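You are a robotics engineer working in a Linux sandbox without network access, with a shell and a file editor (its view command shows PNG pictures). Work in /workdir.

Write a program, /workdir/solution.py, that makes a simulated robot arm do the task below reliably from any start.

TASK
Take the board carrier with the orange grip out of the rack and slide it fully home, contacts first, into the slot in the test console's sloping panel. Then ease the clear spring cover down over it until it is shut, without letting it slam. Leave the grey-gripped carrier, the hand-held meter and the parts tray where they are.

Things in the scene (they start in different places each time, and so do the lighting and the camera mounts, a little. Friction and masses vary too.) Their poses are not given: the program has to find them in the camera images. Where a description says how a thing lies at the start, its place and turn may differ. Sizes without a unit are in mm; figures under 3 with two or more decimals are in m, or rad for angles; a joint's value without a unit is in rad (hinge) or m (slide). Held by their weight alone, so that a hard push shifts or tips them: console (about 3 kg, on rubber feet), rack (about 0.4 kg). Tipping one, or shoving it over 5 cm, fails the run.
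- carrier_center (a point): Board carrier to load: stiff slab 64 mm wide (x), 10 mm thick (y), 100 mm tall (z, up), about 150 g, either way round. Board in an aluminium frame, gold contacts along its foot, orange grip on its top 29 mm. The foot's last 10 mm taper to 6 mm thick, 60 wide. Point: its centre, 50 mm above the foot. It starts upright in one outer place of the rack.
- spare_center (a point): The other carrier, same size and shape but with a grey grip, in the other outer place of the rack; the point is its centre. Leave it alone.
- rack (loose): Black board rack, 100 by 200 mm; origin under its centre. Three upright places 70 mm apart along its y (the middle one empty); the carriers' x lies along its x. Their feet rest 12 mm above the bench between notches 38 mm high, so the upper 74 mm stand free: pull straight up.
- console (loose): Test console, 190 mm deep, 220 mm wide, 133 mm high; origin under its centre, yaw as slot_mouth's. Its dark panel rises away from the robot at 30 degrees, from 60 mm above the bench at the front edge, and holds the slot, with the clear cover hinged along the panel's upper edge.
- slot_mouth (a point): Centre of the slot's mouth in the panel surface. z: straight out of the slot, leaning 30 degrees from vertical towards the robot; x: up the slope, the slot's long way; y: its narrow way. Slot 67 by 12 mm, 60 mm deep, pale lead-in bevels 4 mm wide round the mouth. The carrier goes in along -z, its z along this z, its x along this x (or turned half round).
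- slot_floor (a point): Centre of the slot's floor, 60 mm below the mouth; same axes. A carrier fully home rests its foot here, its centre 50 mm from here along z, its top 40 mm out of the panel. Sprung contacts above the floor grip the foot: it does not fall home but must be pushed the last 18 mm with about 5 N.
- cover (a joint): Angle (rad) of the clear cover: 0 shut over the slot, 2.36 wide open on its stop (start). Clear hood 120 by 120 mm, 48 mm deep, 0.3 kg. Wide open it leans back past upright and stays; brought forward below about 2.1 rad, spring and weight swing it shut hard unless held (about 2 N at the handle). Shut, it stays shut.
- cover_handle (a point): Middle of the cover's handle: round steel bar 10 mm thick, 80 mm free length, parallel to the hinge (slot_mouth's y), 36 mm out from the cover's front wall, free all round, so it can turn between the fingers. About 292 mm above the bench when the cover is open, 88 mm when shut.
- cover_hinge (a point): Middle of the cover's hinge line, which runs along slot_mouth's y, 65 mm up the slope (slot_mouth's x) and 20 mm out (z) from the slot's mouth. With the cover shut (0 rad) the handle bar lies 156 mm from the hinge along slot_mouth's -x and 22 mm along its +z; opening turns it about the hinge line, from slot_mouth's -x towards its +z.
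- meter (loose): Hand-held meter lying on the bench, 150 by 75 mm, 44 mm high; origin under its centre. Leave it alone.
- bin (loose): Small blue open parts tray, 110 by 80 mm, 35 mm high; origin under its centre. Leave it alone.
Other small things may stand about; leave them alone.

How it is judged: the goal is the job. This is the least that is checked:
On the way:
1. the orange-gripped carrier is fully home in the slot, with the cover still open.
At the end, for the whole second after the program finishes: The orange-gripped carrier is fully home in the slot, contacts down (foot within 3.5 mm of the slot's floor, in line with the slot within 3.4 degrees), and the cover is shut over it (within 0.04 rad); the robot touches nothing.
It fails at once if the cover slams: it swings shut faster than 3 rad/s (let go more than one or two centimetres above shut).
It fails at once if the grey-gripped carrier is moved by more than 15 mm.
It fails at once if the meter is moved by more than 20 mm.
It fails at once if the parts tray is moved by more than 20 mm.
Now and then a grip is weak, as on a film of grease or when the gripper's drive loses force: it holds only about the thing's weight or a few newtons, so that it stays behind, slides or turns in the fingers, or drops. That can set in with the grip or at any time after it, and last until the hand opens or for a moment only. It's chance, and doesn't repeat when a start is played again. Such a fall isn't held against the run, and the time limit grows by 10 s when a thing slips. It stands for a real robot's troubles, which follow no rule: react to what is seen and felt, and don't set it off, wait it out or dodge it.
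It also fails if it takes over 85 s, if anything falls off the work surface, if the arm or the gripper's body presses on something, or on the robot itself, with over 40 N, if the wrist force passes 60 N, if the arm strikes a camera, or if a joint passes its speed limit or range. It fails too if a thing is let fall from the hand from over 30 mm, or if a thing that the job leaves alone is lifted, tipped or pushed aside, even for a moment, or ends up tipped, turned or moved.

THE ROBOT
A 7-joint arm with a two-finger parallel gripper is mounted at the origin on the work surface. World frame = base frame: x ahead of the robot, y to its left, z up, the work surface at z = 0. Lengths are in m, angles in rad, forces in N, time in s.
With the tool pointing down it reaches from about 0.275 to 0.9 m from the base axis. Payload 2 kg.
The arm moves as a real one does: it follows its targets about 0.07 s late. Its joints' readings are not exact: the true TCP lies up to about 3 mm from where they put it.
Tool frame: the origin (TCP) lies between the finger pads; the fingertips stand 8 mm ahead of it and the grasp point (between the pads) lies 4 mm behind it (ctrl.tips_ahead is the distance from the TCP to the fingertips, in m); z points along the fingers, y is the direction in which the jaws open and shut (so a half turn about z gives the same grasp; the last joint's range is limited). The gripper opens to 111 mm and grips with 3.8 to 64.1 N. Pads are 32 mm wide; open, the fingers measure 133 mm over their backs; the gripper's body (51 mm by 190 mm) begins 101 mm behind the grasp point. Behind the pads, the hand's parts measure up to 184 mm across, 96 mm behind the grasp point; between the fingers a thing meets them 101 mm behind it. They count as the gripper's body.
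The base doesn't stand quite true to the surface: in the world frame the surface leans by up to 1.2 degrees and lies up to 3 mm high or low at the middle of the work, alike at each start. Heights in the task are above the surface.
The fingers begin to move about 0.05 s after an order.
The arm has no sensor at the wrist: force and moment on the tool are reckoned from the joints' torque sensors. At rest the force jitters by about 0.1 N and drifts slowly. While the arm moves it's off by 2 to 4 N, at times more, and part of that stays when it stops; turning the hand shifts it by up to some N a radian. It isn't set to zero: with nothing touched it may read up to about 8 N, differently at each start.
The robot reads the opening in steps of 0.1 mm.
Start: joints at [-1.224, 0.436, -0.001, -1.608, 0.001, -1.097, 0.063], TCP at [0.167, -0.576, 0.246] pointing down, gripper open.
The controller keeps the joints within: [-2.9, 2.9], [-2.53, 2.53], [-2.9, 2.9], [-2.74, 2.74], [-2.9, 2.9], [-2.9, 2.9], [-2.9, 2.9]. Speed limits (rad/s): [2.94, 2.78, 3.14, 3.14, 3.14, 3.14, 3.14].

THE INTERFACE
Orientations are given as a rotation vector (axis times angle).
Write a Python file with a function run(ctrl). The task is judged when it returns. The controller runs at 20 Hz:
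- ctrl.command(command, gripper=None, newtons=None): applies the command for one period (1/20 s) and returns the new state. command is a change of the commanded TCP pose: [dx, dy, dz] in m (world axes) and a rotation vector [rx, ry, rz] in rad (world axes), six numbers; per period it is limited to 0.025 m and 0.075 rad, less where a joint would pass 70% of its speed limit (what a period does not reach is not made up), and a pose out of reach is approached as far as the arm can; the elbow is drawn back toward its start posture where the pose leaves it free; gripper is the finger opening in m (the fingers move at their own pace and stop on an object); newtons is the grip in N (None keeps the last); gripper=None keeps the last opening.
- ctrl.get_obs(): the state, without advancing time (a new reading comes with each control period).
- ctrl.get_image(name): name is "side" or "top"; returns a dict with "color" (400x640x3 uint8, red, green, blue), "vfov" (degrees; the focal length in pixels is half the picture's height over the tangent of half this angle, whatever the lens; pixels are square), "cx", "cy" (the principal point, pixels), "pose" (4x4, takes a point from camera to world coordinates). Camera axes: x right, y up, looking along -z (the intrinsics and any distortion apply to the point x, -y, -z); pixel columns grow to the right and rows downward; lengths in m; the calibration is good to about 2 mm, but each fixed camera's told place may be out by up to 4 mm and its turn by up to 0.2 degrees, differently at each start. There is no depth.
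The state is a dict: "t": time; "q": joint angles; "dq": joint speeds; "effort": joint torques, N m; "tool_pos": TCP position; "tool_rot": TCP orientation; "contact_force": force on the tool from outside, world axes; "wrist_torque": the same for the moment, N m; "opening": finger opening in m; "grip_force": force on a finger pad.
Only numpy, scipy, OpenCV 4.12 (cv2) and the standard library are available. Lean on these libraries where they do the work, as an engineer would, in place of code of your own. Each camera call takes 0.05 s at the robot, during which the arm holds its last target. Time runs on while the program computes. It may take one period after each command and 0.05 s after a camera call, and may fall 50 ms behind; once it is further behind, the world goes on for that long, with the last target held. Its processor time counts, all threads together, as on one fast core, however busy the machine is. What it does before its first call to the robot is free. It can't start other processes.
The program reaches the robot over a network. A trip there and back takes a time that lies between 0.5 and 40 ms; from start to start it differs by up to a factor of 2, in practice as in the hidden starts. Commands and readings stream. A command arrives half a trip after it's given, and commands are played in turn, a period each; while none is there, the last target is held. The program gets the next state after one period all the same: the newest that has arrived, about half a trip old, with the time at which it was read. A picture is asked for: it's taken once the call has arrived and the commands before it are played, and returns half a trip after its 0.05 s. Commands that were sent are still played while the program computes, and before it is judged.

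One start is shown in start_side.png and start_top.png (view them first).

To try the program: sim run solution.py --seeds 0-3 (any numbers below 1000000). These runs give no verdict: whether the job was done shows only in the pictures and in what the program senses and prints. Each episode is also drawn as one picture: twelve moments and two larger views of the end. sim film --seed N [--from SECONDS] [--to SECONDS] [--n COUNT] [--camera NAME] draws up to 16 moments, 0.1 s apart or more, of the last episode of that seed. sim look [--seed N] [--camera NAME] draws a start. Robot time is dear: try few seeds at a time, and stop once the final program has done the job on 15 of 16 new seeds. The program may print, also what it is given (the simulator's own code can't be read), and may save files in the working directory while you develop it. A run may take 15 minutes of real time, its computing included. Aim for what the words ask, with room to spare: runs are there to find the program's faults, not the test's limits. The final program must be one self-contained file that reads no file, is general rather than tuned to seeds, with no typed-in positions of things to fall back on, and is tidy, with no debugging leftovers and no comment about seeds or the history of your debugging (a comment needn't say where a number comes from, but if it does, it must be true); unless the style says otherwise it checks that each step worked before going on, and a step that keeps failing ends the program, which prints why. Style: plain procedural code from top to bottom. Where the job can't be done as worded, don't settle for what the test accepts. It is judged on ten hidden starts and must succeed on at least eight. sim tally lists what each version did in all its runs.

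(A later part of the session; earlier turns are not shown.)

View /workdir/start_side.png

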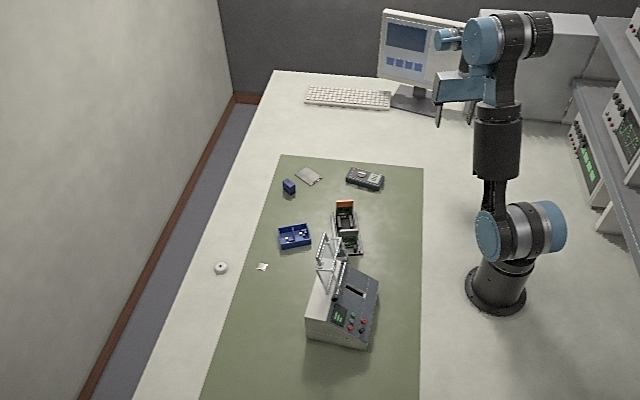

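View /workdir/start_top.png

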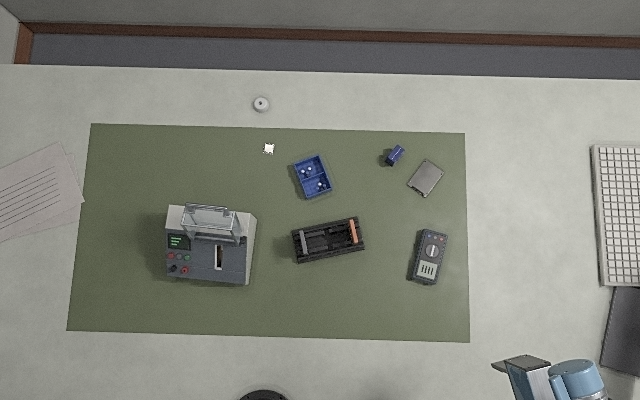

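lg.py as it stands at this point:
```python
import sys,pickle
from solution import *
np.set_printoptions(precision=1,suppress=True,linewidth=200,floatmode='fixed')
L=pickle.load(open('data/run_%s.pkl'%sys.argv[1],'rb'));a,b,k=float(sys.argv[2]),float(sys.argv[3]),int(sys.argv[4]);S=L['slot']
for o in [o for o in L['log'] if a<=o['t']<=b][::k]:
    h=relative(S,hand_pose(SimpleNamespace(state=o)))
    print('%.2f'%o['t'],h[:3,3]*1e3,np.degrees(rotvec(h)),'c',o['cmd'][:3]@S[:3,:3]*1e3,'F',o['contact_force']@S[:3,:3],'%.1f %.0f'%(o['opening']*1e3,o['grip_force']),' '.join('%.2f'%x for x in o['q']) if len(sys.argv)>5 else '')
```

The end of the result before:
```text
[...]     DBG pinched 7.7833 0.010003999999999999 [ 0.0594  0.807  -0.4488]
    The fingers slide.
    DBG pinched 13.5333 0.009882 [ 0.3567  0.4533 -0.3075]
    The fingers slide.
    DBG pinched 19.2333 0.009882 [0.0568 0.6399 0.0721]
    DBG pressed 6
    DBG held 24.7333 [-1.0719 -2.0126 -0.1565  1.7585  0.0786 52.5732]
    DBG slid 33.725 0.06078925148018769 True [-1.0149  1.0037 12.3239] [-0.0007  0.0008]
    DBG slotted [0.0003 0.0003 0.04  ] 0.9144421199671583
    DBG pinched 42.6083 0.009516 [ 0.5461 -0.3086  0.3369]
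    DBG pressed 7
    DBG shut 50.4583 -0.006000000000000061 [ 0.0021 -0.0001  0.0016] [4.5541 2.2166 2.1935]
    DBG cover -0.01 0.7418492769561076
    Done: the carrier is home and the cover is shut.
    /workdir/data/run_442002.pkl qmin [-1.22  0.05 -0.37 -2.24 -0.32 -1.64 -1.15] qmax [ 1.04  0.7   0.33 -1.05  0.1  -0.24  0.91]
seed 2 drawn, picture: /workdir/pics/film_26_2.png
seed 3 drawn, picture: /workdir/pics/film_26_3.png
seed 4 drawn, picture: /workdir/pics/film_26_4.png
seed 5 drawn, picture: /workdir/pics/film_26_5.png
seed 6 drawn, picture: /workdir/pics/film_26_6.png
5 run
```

```bash
cd /workdir; python3 lg.py 414886 7.7 9 2;echo; python3 lg.py 442002 7.6 8.9 2;echo; python3 lg.py 442002 13.4 14.6 2; echo; python3 lg.py 442002 19.1 20 1; echo; python3 lg.py 414886 44 47.5 4; echo; python3 lg.py 421093 20 29 6 q
```

View /workdir/pics/film_21_79.png

```text
7.72 [ -44.9 -171.4   19.0] [ 0.9 42.6  5.5] c [0.0 0.0 0.0] F [-2.7  0.9 -4.1] 9.9 30 
7.83 [ -44.9 -171.4   19.0] [ 0.9 42.6  5.5] c [0.0 0.0 0.0] F [-2.8  0.9 -4.0] 9.9 30 
7.92 [ -44.9 -171.5   19.0] [ 0.9 42.6  5.5] c [0.0 0.0 0.0] F [-2.9  0.5 -4.1] 9.9 17 
8.03 [ -44.9 -171.5   19.0] [ 0.9 42.6  5.5] c [-0.1  0.0 -0.2] F [-2.8  0.4 -4.2] 9.9 17 
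8.12 [ -44.9 -171.5   18.9] [ 0.8 42.6  5.5] c [-0.1  0.0 -0.2] F [-1.4  0.6 -2.0] 9.9 17 
8.22 [ -45.2 -171.5   18.8] [ 0.8 42.6  5.5] c [-0.1  0.0 -0.2] F [-1.3  0.3 -2.4] 9.9 17 
8.32 [ -45.5 -171.5   18.4] [ 0.8 42.7  5.5] c [-0.1  0.0 -0.2] F [-1.5  0.3 -2.3] 9.9 17 
8.43 [ -45.8 -171.5   17.9] [ 0.8 42.6  5.5] c [-0.1  0.0 -0.2] F [-1.1  0.2 -2.2] 9.9 17 
8.53 [ -46.0 -171.5   17.5] [ 0.9 42.6  5.5] c [-0.1  0.0 -0.2] F [-1.3  0.0 -2.4] 9.9 17 
8.62 [ -46.2 -171.5   17.1] [ 0.9 42.6  5.5] c [-0.1  0.0 -0.2] F [-1.3 -0.4 -2.2] 9.9 17 
8.72 [ -46.3 -171.5   16.8] [ 0.9 42.6  5.5] c [-0.1  0.0 -0.2] F [-1.4 -0.4 -2.4] 9.9 17 
8.82 [ -46.4 -171.5   16.6] [ 0.9 42.6  5.5] c [0.0 0.0 0.0] F [-2.3 -0.8 -3.7] 9.9 17 
8.93 [ -46.4 -171.4   16.7] [ 0.9 42.6  5.5] c [0.0 0.0 0.0] F [-3.0 -0.5 -5.3] 9.9 17 

7.63 [  37.4 -309.5  -28.3] [-0.6 42.6 -3.8] c [0.0 0.0 0.0] F [-5.5  4.2  4.2] 9.9 30 
7.73 [  37.4 -309.4  -28.3] [-0.5 42.6 -3.8] c [0.0 0.0 0.0] F [-5.2  7.4  4.2] 9.9 30 
7.83 [  37.4 -309.4  -28.3] [-0.5 42.6 -3.8] c [0.0 0.0 0.0] F [-5.3  4.6  4.1] 10.0 6 
7.93 [  37.4 -309.5  -28.3] [-0.6 42.6 -3.8] c [-0.1  0.0 -0.2] F [-5.3  4.6  4.3] 10.0 5 
8.03 [  37.3 -309.5  -28.4] [-0.6 42.6 -3.8] c [-0.1  0.0 -0.2] F [-4.9  4.8  4.6] 10.0 5 
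8.13 [  36.9 -309.5  -28.6] [-0.6 42.6 -3.8] c [-0.1  0.0 -0.2] F [-4.9  4.6  4.7] 10.0 5 
8.23 [  36.6 -309.5  -29.0] [-0.6 42.6 -3.8] c [-0.1  0.0 -0.2] F [-4.9  4.6  4.8] 10.0 5 
8.33 [  36.4 -309.6  -29.4] [-0.6 42.6 -3.8] c [-0.1  0.0 -0.2] F [-5.2  4.8  4.8] 10.0 5 
8.43 [  36.3 -309.6  -29.8] [-0.6 42.6 -3.8] c [-0.1  0.0 -0.2] F [-5.0  5.0  4.9] 10.0 5 
8.53 [  36.1 -309.6  -30.1] [-0.6 42.6 -3.8] c [-0.1  0.0 -0.2] F [-5.1  5.0  5.0] 10.0 5 
8.63 [  36.0 -309.6  -30.5] [-0.6 42.6 -3.8] c [-0.1  0.0 -0.2] F [-5.0  5.1  5.0] 10.0 5 
8.73 [  35.9 -309.6  -30.7] [-0.6 42.6 -3.8] c [0.0 0.0 0.0] F [-5.5  5.2  4.2] 10.0 5 
8.83 [  36.0 -309.6  -30.6] [-0.6 42.6 -3.8] c [0.0 0.0 0.0] F [-5.7  5.2  4.4] 10.0 5 

13.43 [  37.4 -309.6  -27.8] [-0.6 42.6 -3.8] c [0.0 0.0 0.0] F [-5.1  2.9  5.0] 9.9 30 
13.53 [  37.4 -309.5  -27.8] [-0.6 42.6 -3.8] c [0.0 0.0 0.0] F [-4.9  3.4  4.8] 9.9 25 
13.63 [  37.4 -309.5  -27.8] [-0.6 42.5 -3.8] c [0.0 0.0 0.0] F [-5.0  3.1  4.6] 9.9 23 
13.73 [  37.4 -309.6  -27.8] [-0.6 42.6 -3.8] c [-0.1  0.0 -0.2] F [-4.0  3.4  6.7] 9.9 23 
13.83 [  37.4 -309.6  -28.1] [-0.6 42.6 -3.8] c [-0.1  0.0 -0.2] F [-3.9  3.7  7.1] 9.9 23 
13.93 [  37.3 -309.6  -28.5] [-0.6 42.5 -3.8] c [-0.1  0.0 -0.2] F [-3.9  3.6  6.8] 9.9 23 
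14.03 [  37.2 -309.6  -29.0] [-0.6 42.5 -3.8] c [-0.1  0.0 -0.2] F [-3.9  3.8  6.9] 9.9 23 
14.13 [  37.2 -309.7  -29.4] [-0.6 42.5 -3.8] c [-0.1  0.0 -0.2] F [-3.9  4.0  6.9] 9.9 23 
14.23 [  37.1 -309.7  -29.7] [-0.6 42.5 -3.8] c [-0.1  0.0 -0.2] F [-3.7  4.2  6.7] 9.9 23 
14.33 [  36.7 -309.7  -30.1] [-0.6 42.5 -3.8] c [-0.1  0.0 -0.2] F [-3.4  4.4  6.4] 9.9 23 
14.43 [  36.4 -309.7  -30.4] [-0.6 42.5 -3.8] c [0.2 0.0 0.4] F [-3.1  4.7  6.3] 9.9 23 
14.53 [  36.3 -309.7  -30.4] [-0.6 42.5 -3.8] c [0.0 0.0 0.0] F [-3.5  4.6  5.9] 9.9 23 

19.13 [  37.4 -309.9  -27.8] [-0.6 42.6 -3.8] c [0.0 0.0 0.0] F [-5.3  4.5  4.7] 9.9 30 
19.18 [  37.4 -309.9  -27.8] [-0.6 42.6 -3.8] c [0.0 0.0 0.0] F [-5.4  4.5  4.6] 9.9 30 
19.23 [  37.4 -309.9  -27.8] [-0.6 42.6 -3.8] c [0.0 0.0 0.0] F [-5.3  4.4  4.7] 9.9 30 
19.28 [  37.4 -309.9  -27.8] [-0.6 42.6 -3.8] c [0.0 0.0 0.0] F [-5.2  4.5  4.7] 9.9 30 
19.33 [  37.4 -309.9  -27.8] [-0.6 42.6 -3.8] c [0.0 0.0 0.0] F [-5.3  4.5  4.6] 9.9 30 
19.38 [  37.4 -309.9  -27.8] [-0.6 42.6 -3.8] c [-0.1  0.0 -0.2] F [-5.2  4.5  4.6] 9.9 30 
19.43 [  37.4 -309.9  -27.8] [-0.6 42.6 -3.8] c [-0.1  0.0 -0.2] F [-5.3  4.5  4.9] 9.9 30 
19.48 [  37.4 -309.9  -27.8] [-0.6 42.6 -3.8] c [-0.1  0.0 -0.2] F [-5.4  4.5  5.3] 9.9 30 
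19.53 [  37.4 -309.9  -27.8] [-0.6 42.5 -3.8] c [-0.1  0.0 -0.2] F [-5.4  4.4  5.8] 9.9 30 
19.58 [  37.4 -309.9  -27.8] [-0.6 42.5 -3.8] c [-0.1  0.0 -0.2] F [-4.7  4.4  7.1] 9.9 30 
19.63 [  37.4 -310.0  -27.8] [-0.6 42.5 -3.8] c [-0.1  0.0 -0.2] F [-4.3  5.0  8.2] 9.9 30 
19.68 [  37.4 -310.0  -27.9] [-0.6 42.5 -3.8] c [-0.1  0.0 -0.2] F [-2.8  5.4 10.5] 9.9 30 
19.73 [  37.4 -310.0  -27.9] [-0.6 42.5 -3.8] c [0.2 0.0 0.4] F [-0.9  5.6 13.6] 9.9 30 
19.78 [  37.4 -310.0  -27.9] [-0.6 42.5 -3.8] c [0.0 0.0 0.0] F [-0.9  5.7 13.5] 9.9 30 
19.83 [  37.4 -310.0  -27.9] [-0.6 42.5 -3.8] c [0.0 0.0 0.0] F [-1.1  5.4 13.4] 9.9 30 
19.88 [  37.3 -310.0  -27.9] [-0.6 42.5 -3.8] c [0.0 0.0 0.0] F [-1.2  5.4 13.3] 9.9 30 
19.93 [  37.3 -310.0  -27.9] [-0.6 42.5 -3.8] c [ 0.0 -0.0  0.1] F [-1.3  5.3 13.1] 9.9 30 
19.98 [  37.3 -310.0  -27.9] [-0.6 42.5 -3.8] c [0.2 0.0 0.4] F [-1.3  5.4 13.2] 9.9 30 

44.02 [-93.7   0.5  53.3] [11.1 11.1 89.5] c [-0.4  0.0 -1.3] F [-10.1   5.9  -1.7] 8.7 20 
44.23 [-95.1   0.5  48.5] [11.1 11.1 89.5] c [-0.2 -0.0 -0.9] F [-9.8  6.2 -2.3] 8.7 20 
44.42 [-95.9   0.5  45.5] [11.1 11.1 89.5] c [-0.1 -0.0 -0.5] F [-9.9  6.4 -2.0] 8.7 20 
44.62 [-96.3   0.5  44.1] [11.1 11.0 89.5] c [-0.1  0.0 -0.2] F [-9.7  6.3 -2.0] 8.7 20 
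44.83 [-96.4   0.5  43.7] [11.1 11.0 89.5] c [-0.0 -0.0 -0.0] F [-9.1  6.2 -1.9] 8.7 20 
45.02 [-96.5   0.5  43.6] [11.1 11.0 89.5] c [-0.1 -0.0 -0.5] F [-9.2  6.0 -1.8] 8.7 20 
45.23 [-96.9   0.6  41.7] [11.1 11.0 89.5] c [-0.1  0.0 -0.5] F [-9.0  6.3 -2.2] 8.7 20 
45.42 [-97.3   0.6  39.8] [11.1 11.0 89.5] c [-0.1 -0.0 -0.5] F [-8.9  6.5 -2.3] 8.7 20 
45.62 [-97.7   0.6  37.9] [11.1 11.0 89.5] c [-0.1  0.0 -0.5] F [-8.7  6.2 -2.1] 8.7 20 
45.83 [-98.1   0.6  36.1] [11.1 11.0 89.5] c [-0.1  0.0 -0.5] F [-8.8  6.4 -2.7] 8.7 20 
46.02 [-98.5   0.6  34.2] [11.1 11.0 89.5] c [-0.1  0.0 -0.5] F [-8.8  6.3 -2.5] 8.7 20 
46.23 [-98.8   0.6  32.3] [11.1 11.0 89.5] c [-0.1  0.0 -0.5] F [-8.8  6.5 -2.8] 8.7 20 
46.42 [-99.1   0.6  30.4] [11.1 11.0 89.5] c [-0.1  0.0 -0.5] F [-8.7  6.8 -2.7] 8.7 20 
46.62 [-99.4   0.6  28.6] [11.1 11.0 89.5] c [-0.1 -0.0 -0.5] F [-9.2  6.9 -3.2] 8.7 20 
46.83 [-99.7   0.6  26.7] [11.1 11.0 89.5] c [-0.1  0.0 -0.5] F [-8.9  6.9 -0.2] 8.7 20 
47.02 [-100.0    0.6   24.9] [11.1 11.0 89.5] c [-0.1 -0.0 -0.5] F [-8.3  6.7  2.2] 8.7 20 
47.23 [-99.8  -0.8  23.6] [11.0 11.1 89.4] c [0.0 0.0 0.0] F [-5.6  0.8 -3.0] 20.3 0 
47.42 [-98.6  -0.5  23.4] [11.0 11.0 89.4] c [0.0 0.0 0.0] F [-4.9  0.2 -2.9] 23.9 0 

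20.03 [ 1.3  0.8 50.3] [ 15.7  15.8 -89.0] c [ 0.0 -0.0 -0.3] F [ 1.0 -2.8 -2.6] 63.7 50 0.30 0.26 -0.35 -2.42 1.82 -0.36 -0.07
20.33 [ 1.3  0.8 48.8] [ 15.7  15.8 -89.0] c [-0.0  0.0 -0.2] F [ 0.9 -2.7 -2.3] 63.7 50 0.31 0.27 -0.37 -2.42 1.82 -0.37 -0.08
20.63 [ 1.3  0.8 47.3] [ 15.7  15.8 -89.0] c [ 0.0 -0.0 -0.3] F [ 0.4 -2.7 -2.7] 63.7 50 0.32 0.28 -0.39 -2.41 1.83 -0.38 -0.09
20.93 [ 1.3  0.8 45.8] [ 15.7  15.8 -89.0] c [ 0.0 -0.0 -0.3] F [ 0.5 -2.0 -2.4] 63.7 50 0.34 0.29 -0.41 -2.41 1.84 -0.39 -0.09
21.23 [ 1.2  0.7 44.4] [ 15.7  15.7 -89.1] c [0.0 0.0 0.0] F [ 0.7 -2.3 -2.5] 63.8 20 0.35 0.30 -0.42 -2.41 1.85 -0.39 -0.10
21.53 [ 1.7  1.0 45.0] [ 15.8  15.7 -89.0] c [0.0 0.0 0.0] F [ 1.5 -1.8 -0.6] 76.0 0 0.36 0.30 -0.43 -2.41 1.84 -0.40 -0.09
21.83 [-0.5 -0.9 49.2] [ 15.3  15.8 -89.2] c [0.0 0.0 4.2] F [ 1.1 -1.9 -0.8] 76.0 0 0.38 0.29 -0.44 -2.41 1.80 -0.38 -0.04
22.13 [ 1.2 -0.3 80.5] [ 15.7  15.8 -89.2] c [0.0 0.0 4.2] F [ 0.7 -3.0 -1.4] 76.0 0 0.44 0.17 -0.41 -2.40 1.55 -0.29 0.27
22.43 [ 2.5  2.9 96.4] [ 16.1  15.8 -88.8] c [-0.0 -0.0  0.2] F [ 1.2 -3.3 -0.8] 76.0 0 0.48 0.11 -0.40 -2.40 1.38 -0.24 0.48
22.73 [  1.2  -3.7 107.5] [ 15.1  15.6 -89.7] c [-0.2 -0.1  6.5] F [ 1.6 -3.6 -1.1] 76.0 0 0.56 0.07 -0.41 -2.41 1.11 -0.19 0.81
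23.03 [ -1.6   0.5 130.5] [ 15.6  15.8 -88.4] c [-0.0 -0.0  0.2] F [ 2.2 -3.7 -0.2] 76.0 0 0.91 0.01 -0.58 -2.43 0.60 -0.13 1.42
23.33 [ -1.7  -9.2 132.1] [ 14.0  17.1 -89.1] c [ 1.5 -6.2  1.9] F [ 0.3 -2.1 -1.1] 76.0 0 0.84 -0.00 -0.56 -2.41 0.55 -0.19 1.46
23.63 [ 14.4 -63.2 151.0] [  6.7  25.0 -90.7] c [  3.1 -12.4   3.7] F [ 1.8 -3.3 -1.0] 76.0 0 0.63 0.02 -0.65 -2.25 0.55 -0.59 1.29
23.93 [  32.2 -136.8  169.2] [ -4.1  34.8 -92.5] c [ 1.9 -7.8  2.3] F [ 0.3 -3.4 -1.5] 76.0 0 0.34 0.17 -0.68 -2.03 0.54 -1.02 1.14
24.23 [  38.1 -165.3  176.6] [ -8.5  38.9 -92.8] c [ 0.0 -0.1  0.0] F [-0.6 -2.8 -3.0] 76.0 0 0.19 0.22 -0.63 -1.95 0.50 -1.16 1.12
24.53 [  38.0 -159.0  179.0] [ -8.0  38.9 -91.2] c [-0.3  1.0 -0.3] F [-0.1 -4.0 -1.9] 76.0 0 0.17 0.19 -0.57 -1.96 0.48 -1.16 1.14
24.83 [  34.4 -149.2  175.0] [ -7.6  37.3 -85.0] c [-1.0  3.3 -1.0] F [-0.7 -2.9 -0.9] 76.0 0 0.17 0.16 -0.50 -1.98 0.43 -1.11 1.12
25.13 [  27.0 -124.1  167.8] [ -6.3  33.5 -70.7] c [-1.7  5.4 -1.6] F [ 0.8 -2.2 -2.1] 76.0 0 0.23 0.11 -0.40 -2.04 0.32 -1.02 1.07
25.43 [ 16.4 -88.9 157.8] [ -4.5  27.9 -50.7] c [-1.9  6.2 -1.9] F [-0.7 -1.1 -1.5] 76.0 0 0.35 0.06 -0.30 -2.12 0.17 -0.89 1.02
25.73 [  4.8 -51.5 147.0] [ -2.6  21.7 -29.6] c [-1.7  5.6 -1.7] F [-0.4 -1.6 -1.2] 76.0 0 0.47 0.03 -0.20 -2.21 -0.01 -0.75 0.99
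26.03 [ -4.9 -21.0 138.1] [ -1.1  16.4 -12.3] c [-1.1  3.7 -1.1] F [-0.9 -0.2 -0.9] 76.0 0 0.57 0.03 -0.13 -2.30 -0.20 -0.65 1.01
26.33 [-10.0  -3.6 133.4] [-0.2 13.3 -2.4] c [-0.4  1.4 -0.4] F [-2.4 -0.4 -0.9] 76.0 0 0.64 0.03 -0.11 -2.34 -0.33 -0.59 1.03
26.63 [-11.2   0.1 131.0] [-0.1 12.5  0.1] c [-0.0  0.0 -0.0] F [-2.5 -0.3  0.3] 76.0 0 0.66 0.04 -0.11 -2.35 -0.37 -0.57 1.04
27.17 [-10.6  -0.4 128.6] [-0.1 12.4 -0.0] c [ 0.6 -0.0 -4.1] F [-2.8 -0.3  1.2] 38.6 0 0.67 0.05 -0.13 -2.35 -0.37 -0.56 1.04
27.47 [-5.4  0.3 88.6] [-0.0 12.5  0.1] c [ 1.1 -0.0 -8.1] F [-2.1  0.1 -0.2] 34.0 0 0.64 0.15 -0.16 -2.35 -0.38 -0.44 1.02
27.77 [-2.5 -2.1 54.4] [-0.5 12.7  0.1] c [ 0.0 -0.0 -0.2] F [-2.0 -0.1 -2.3] 34.0 0 0.62 0.25 -0.19 -2.34 -0.39 -0.36 1.00
28.07 [-0.1  0.0 57.0] [-0.0 12.4  0.0] c [0.0 0.0 0.0] F [-2.6  0.0 -1.4] 34.0 0 0.64 0.24 -0.21 -2.34 -0.37 -0.36 0.98
28.37 [-1.5 -1.0 60.5] [-0.2 12.8  0.0] c [0.1 0.0 1.5] F [-2.0  0.0 -1.8] 34.0 0 0.65 0.24 -0.22 -2.33 -0.35 -0.37 0.96
28.67 [ 0.1 -0.4 64.9] [-0.0 12.6 -0.1] c [0.0 0.0 0.0] F [-1.9  0.1 -1.0] 34.0 0 0.67 0.23 -0.23 -2.33 -0.33 -0.38 0.95
28.97 [-0.3 -0.3 64.7] [-0.1 12.7  0.0] c [-0.0 -0.0 -0.2] F [-1.7  0.3 -1.1] 34.0 0 0.68 0.23 -0.24 -2.32 -0.32 -0.38 0.94
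```

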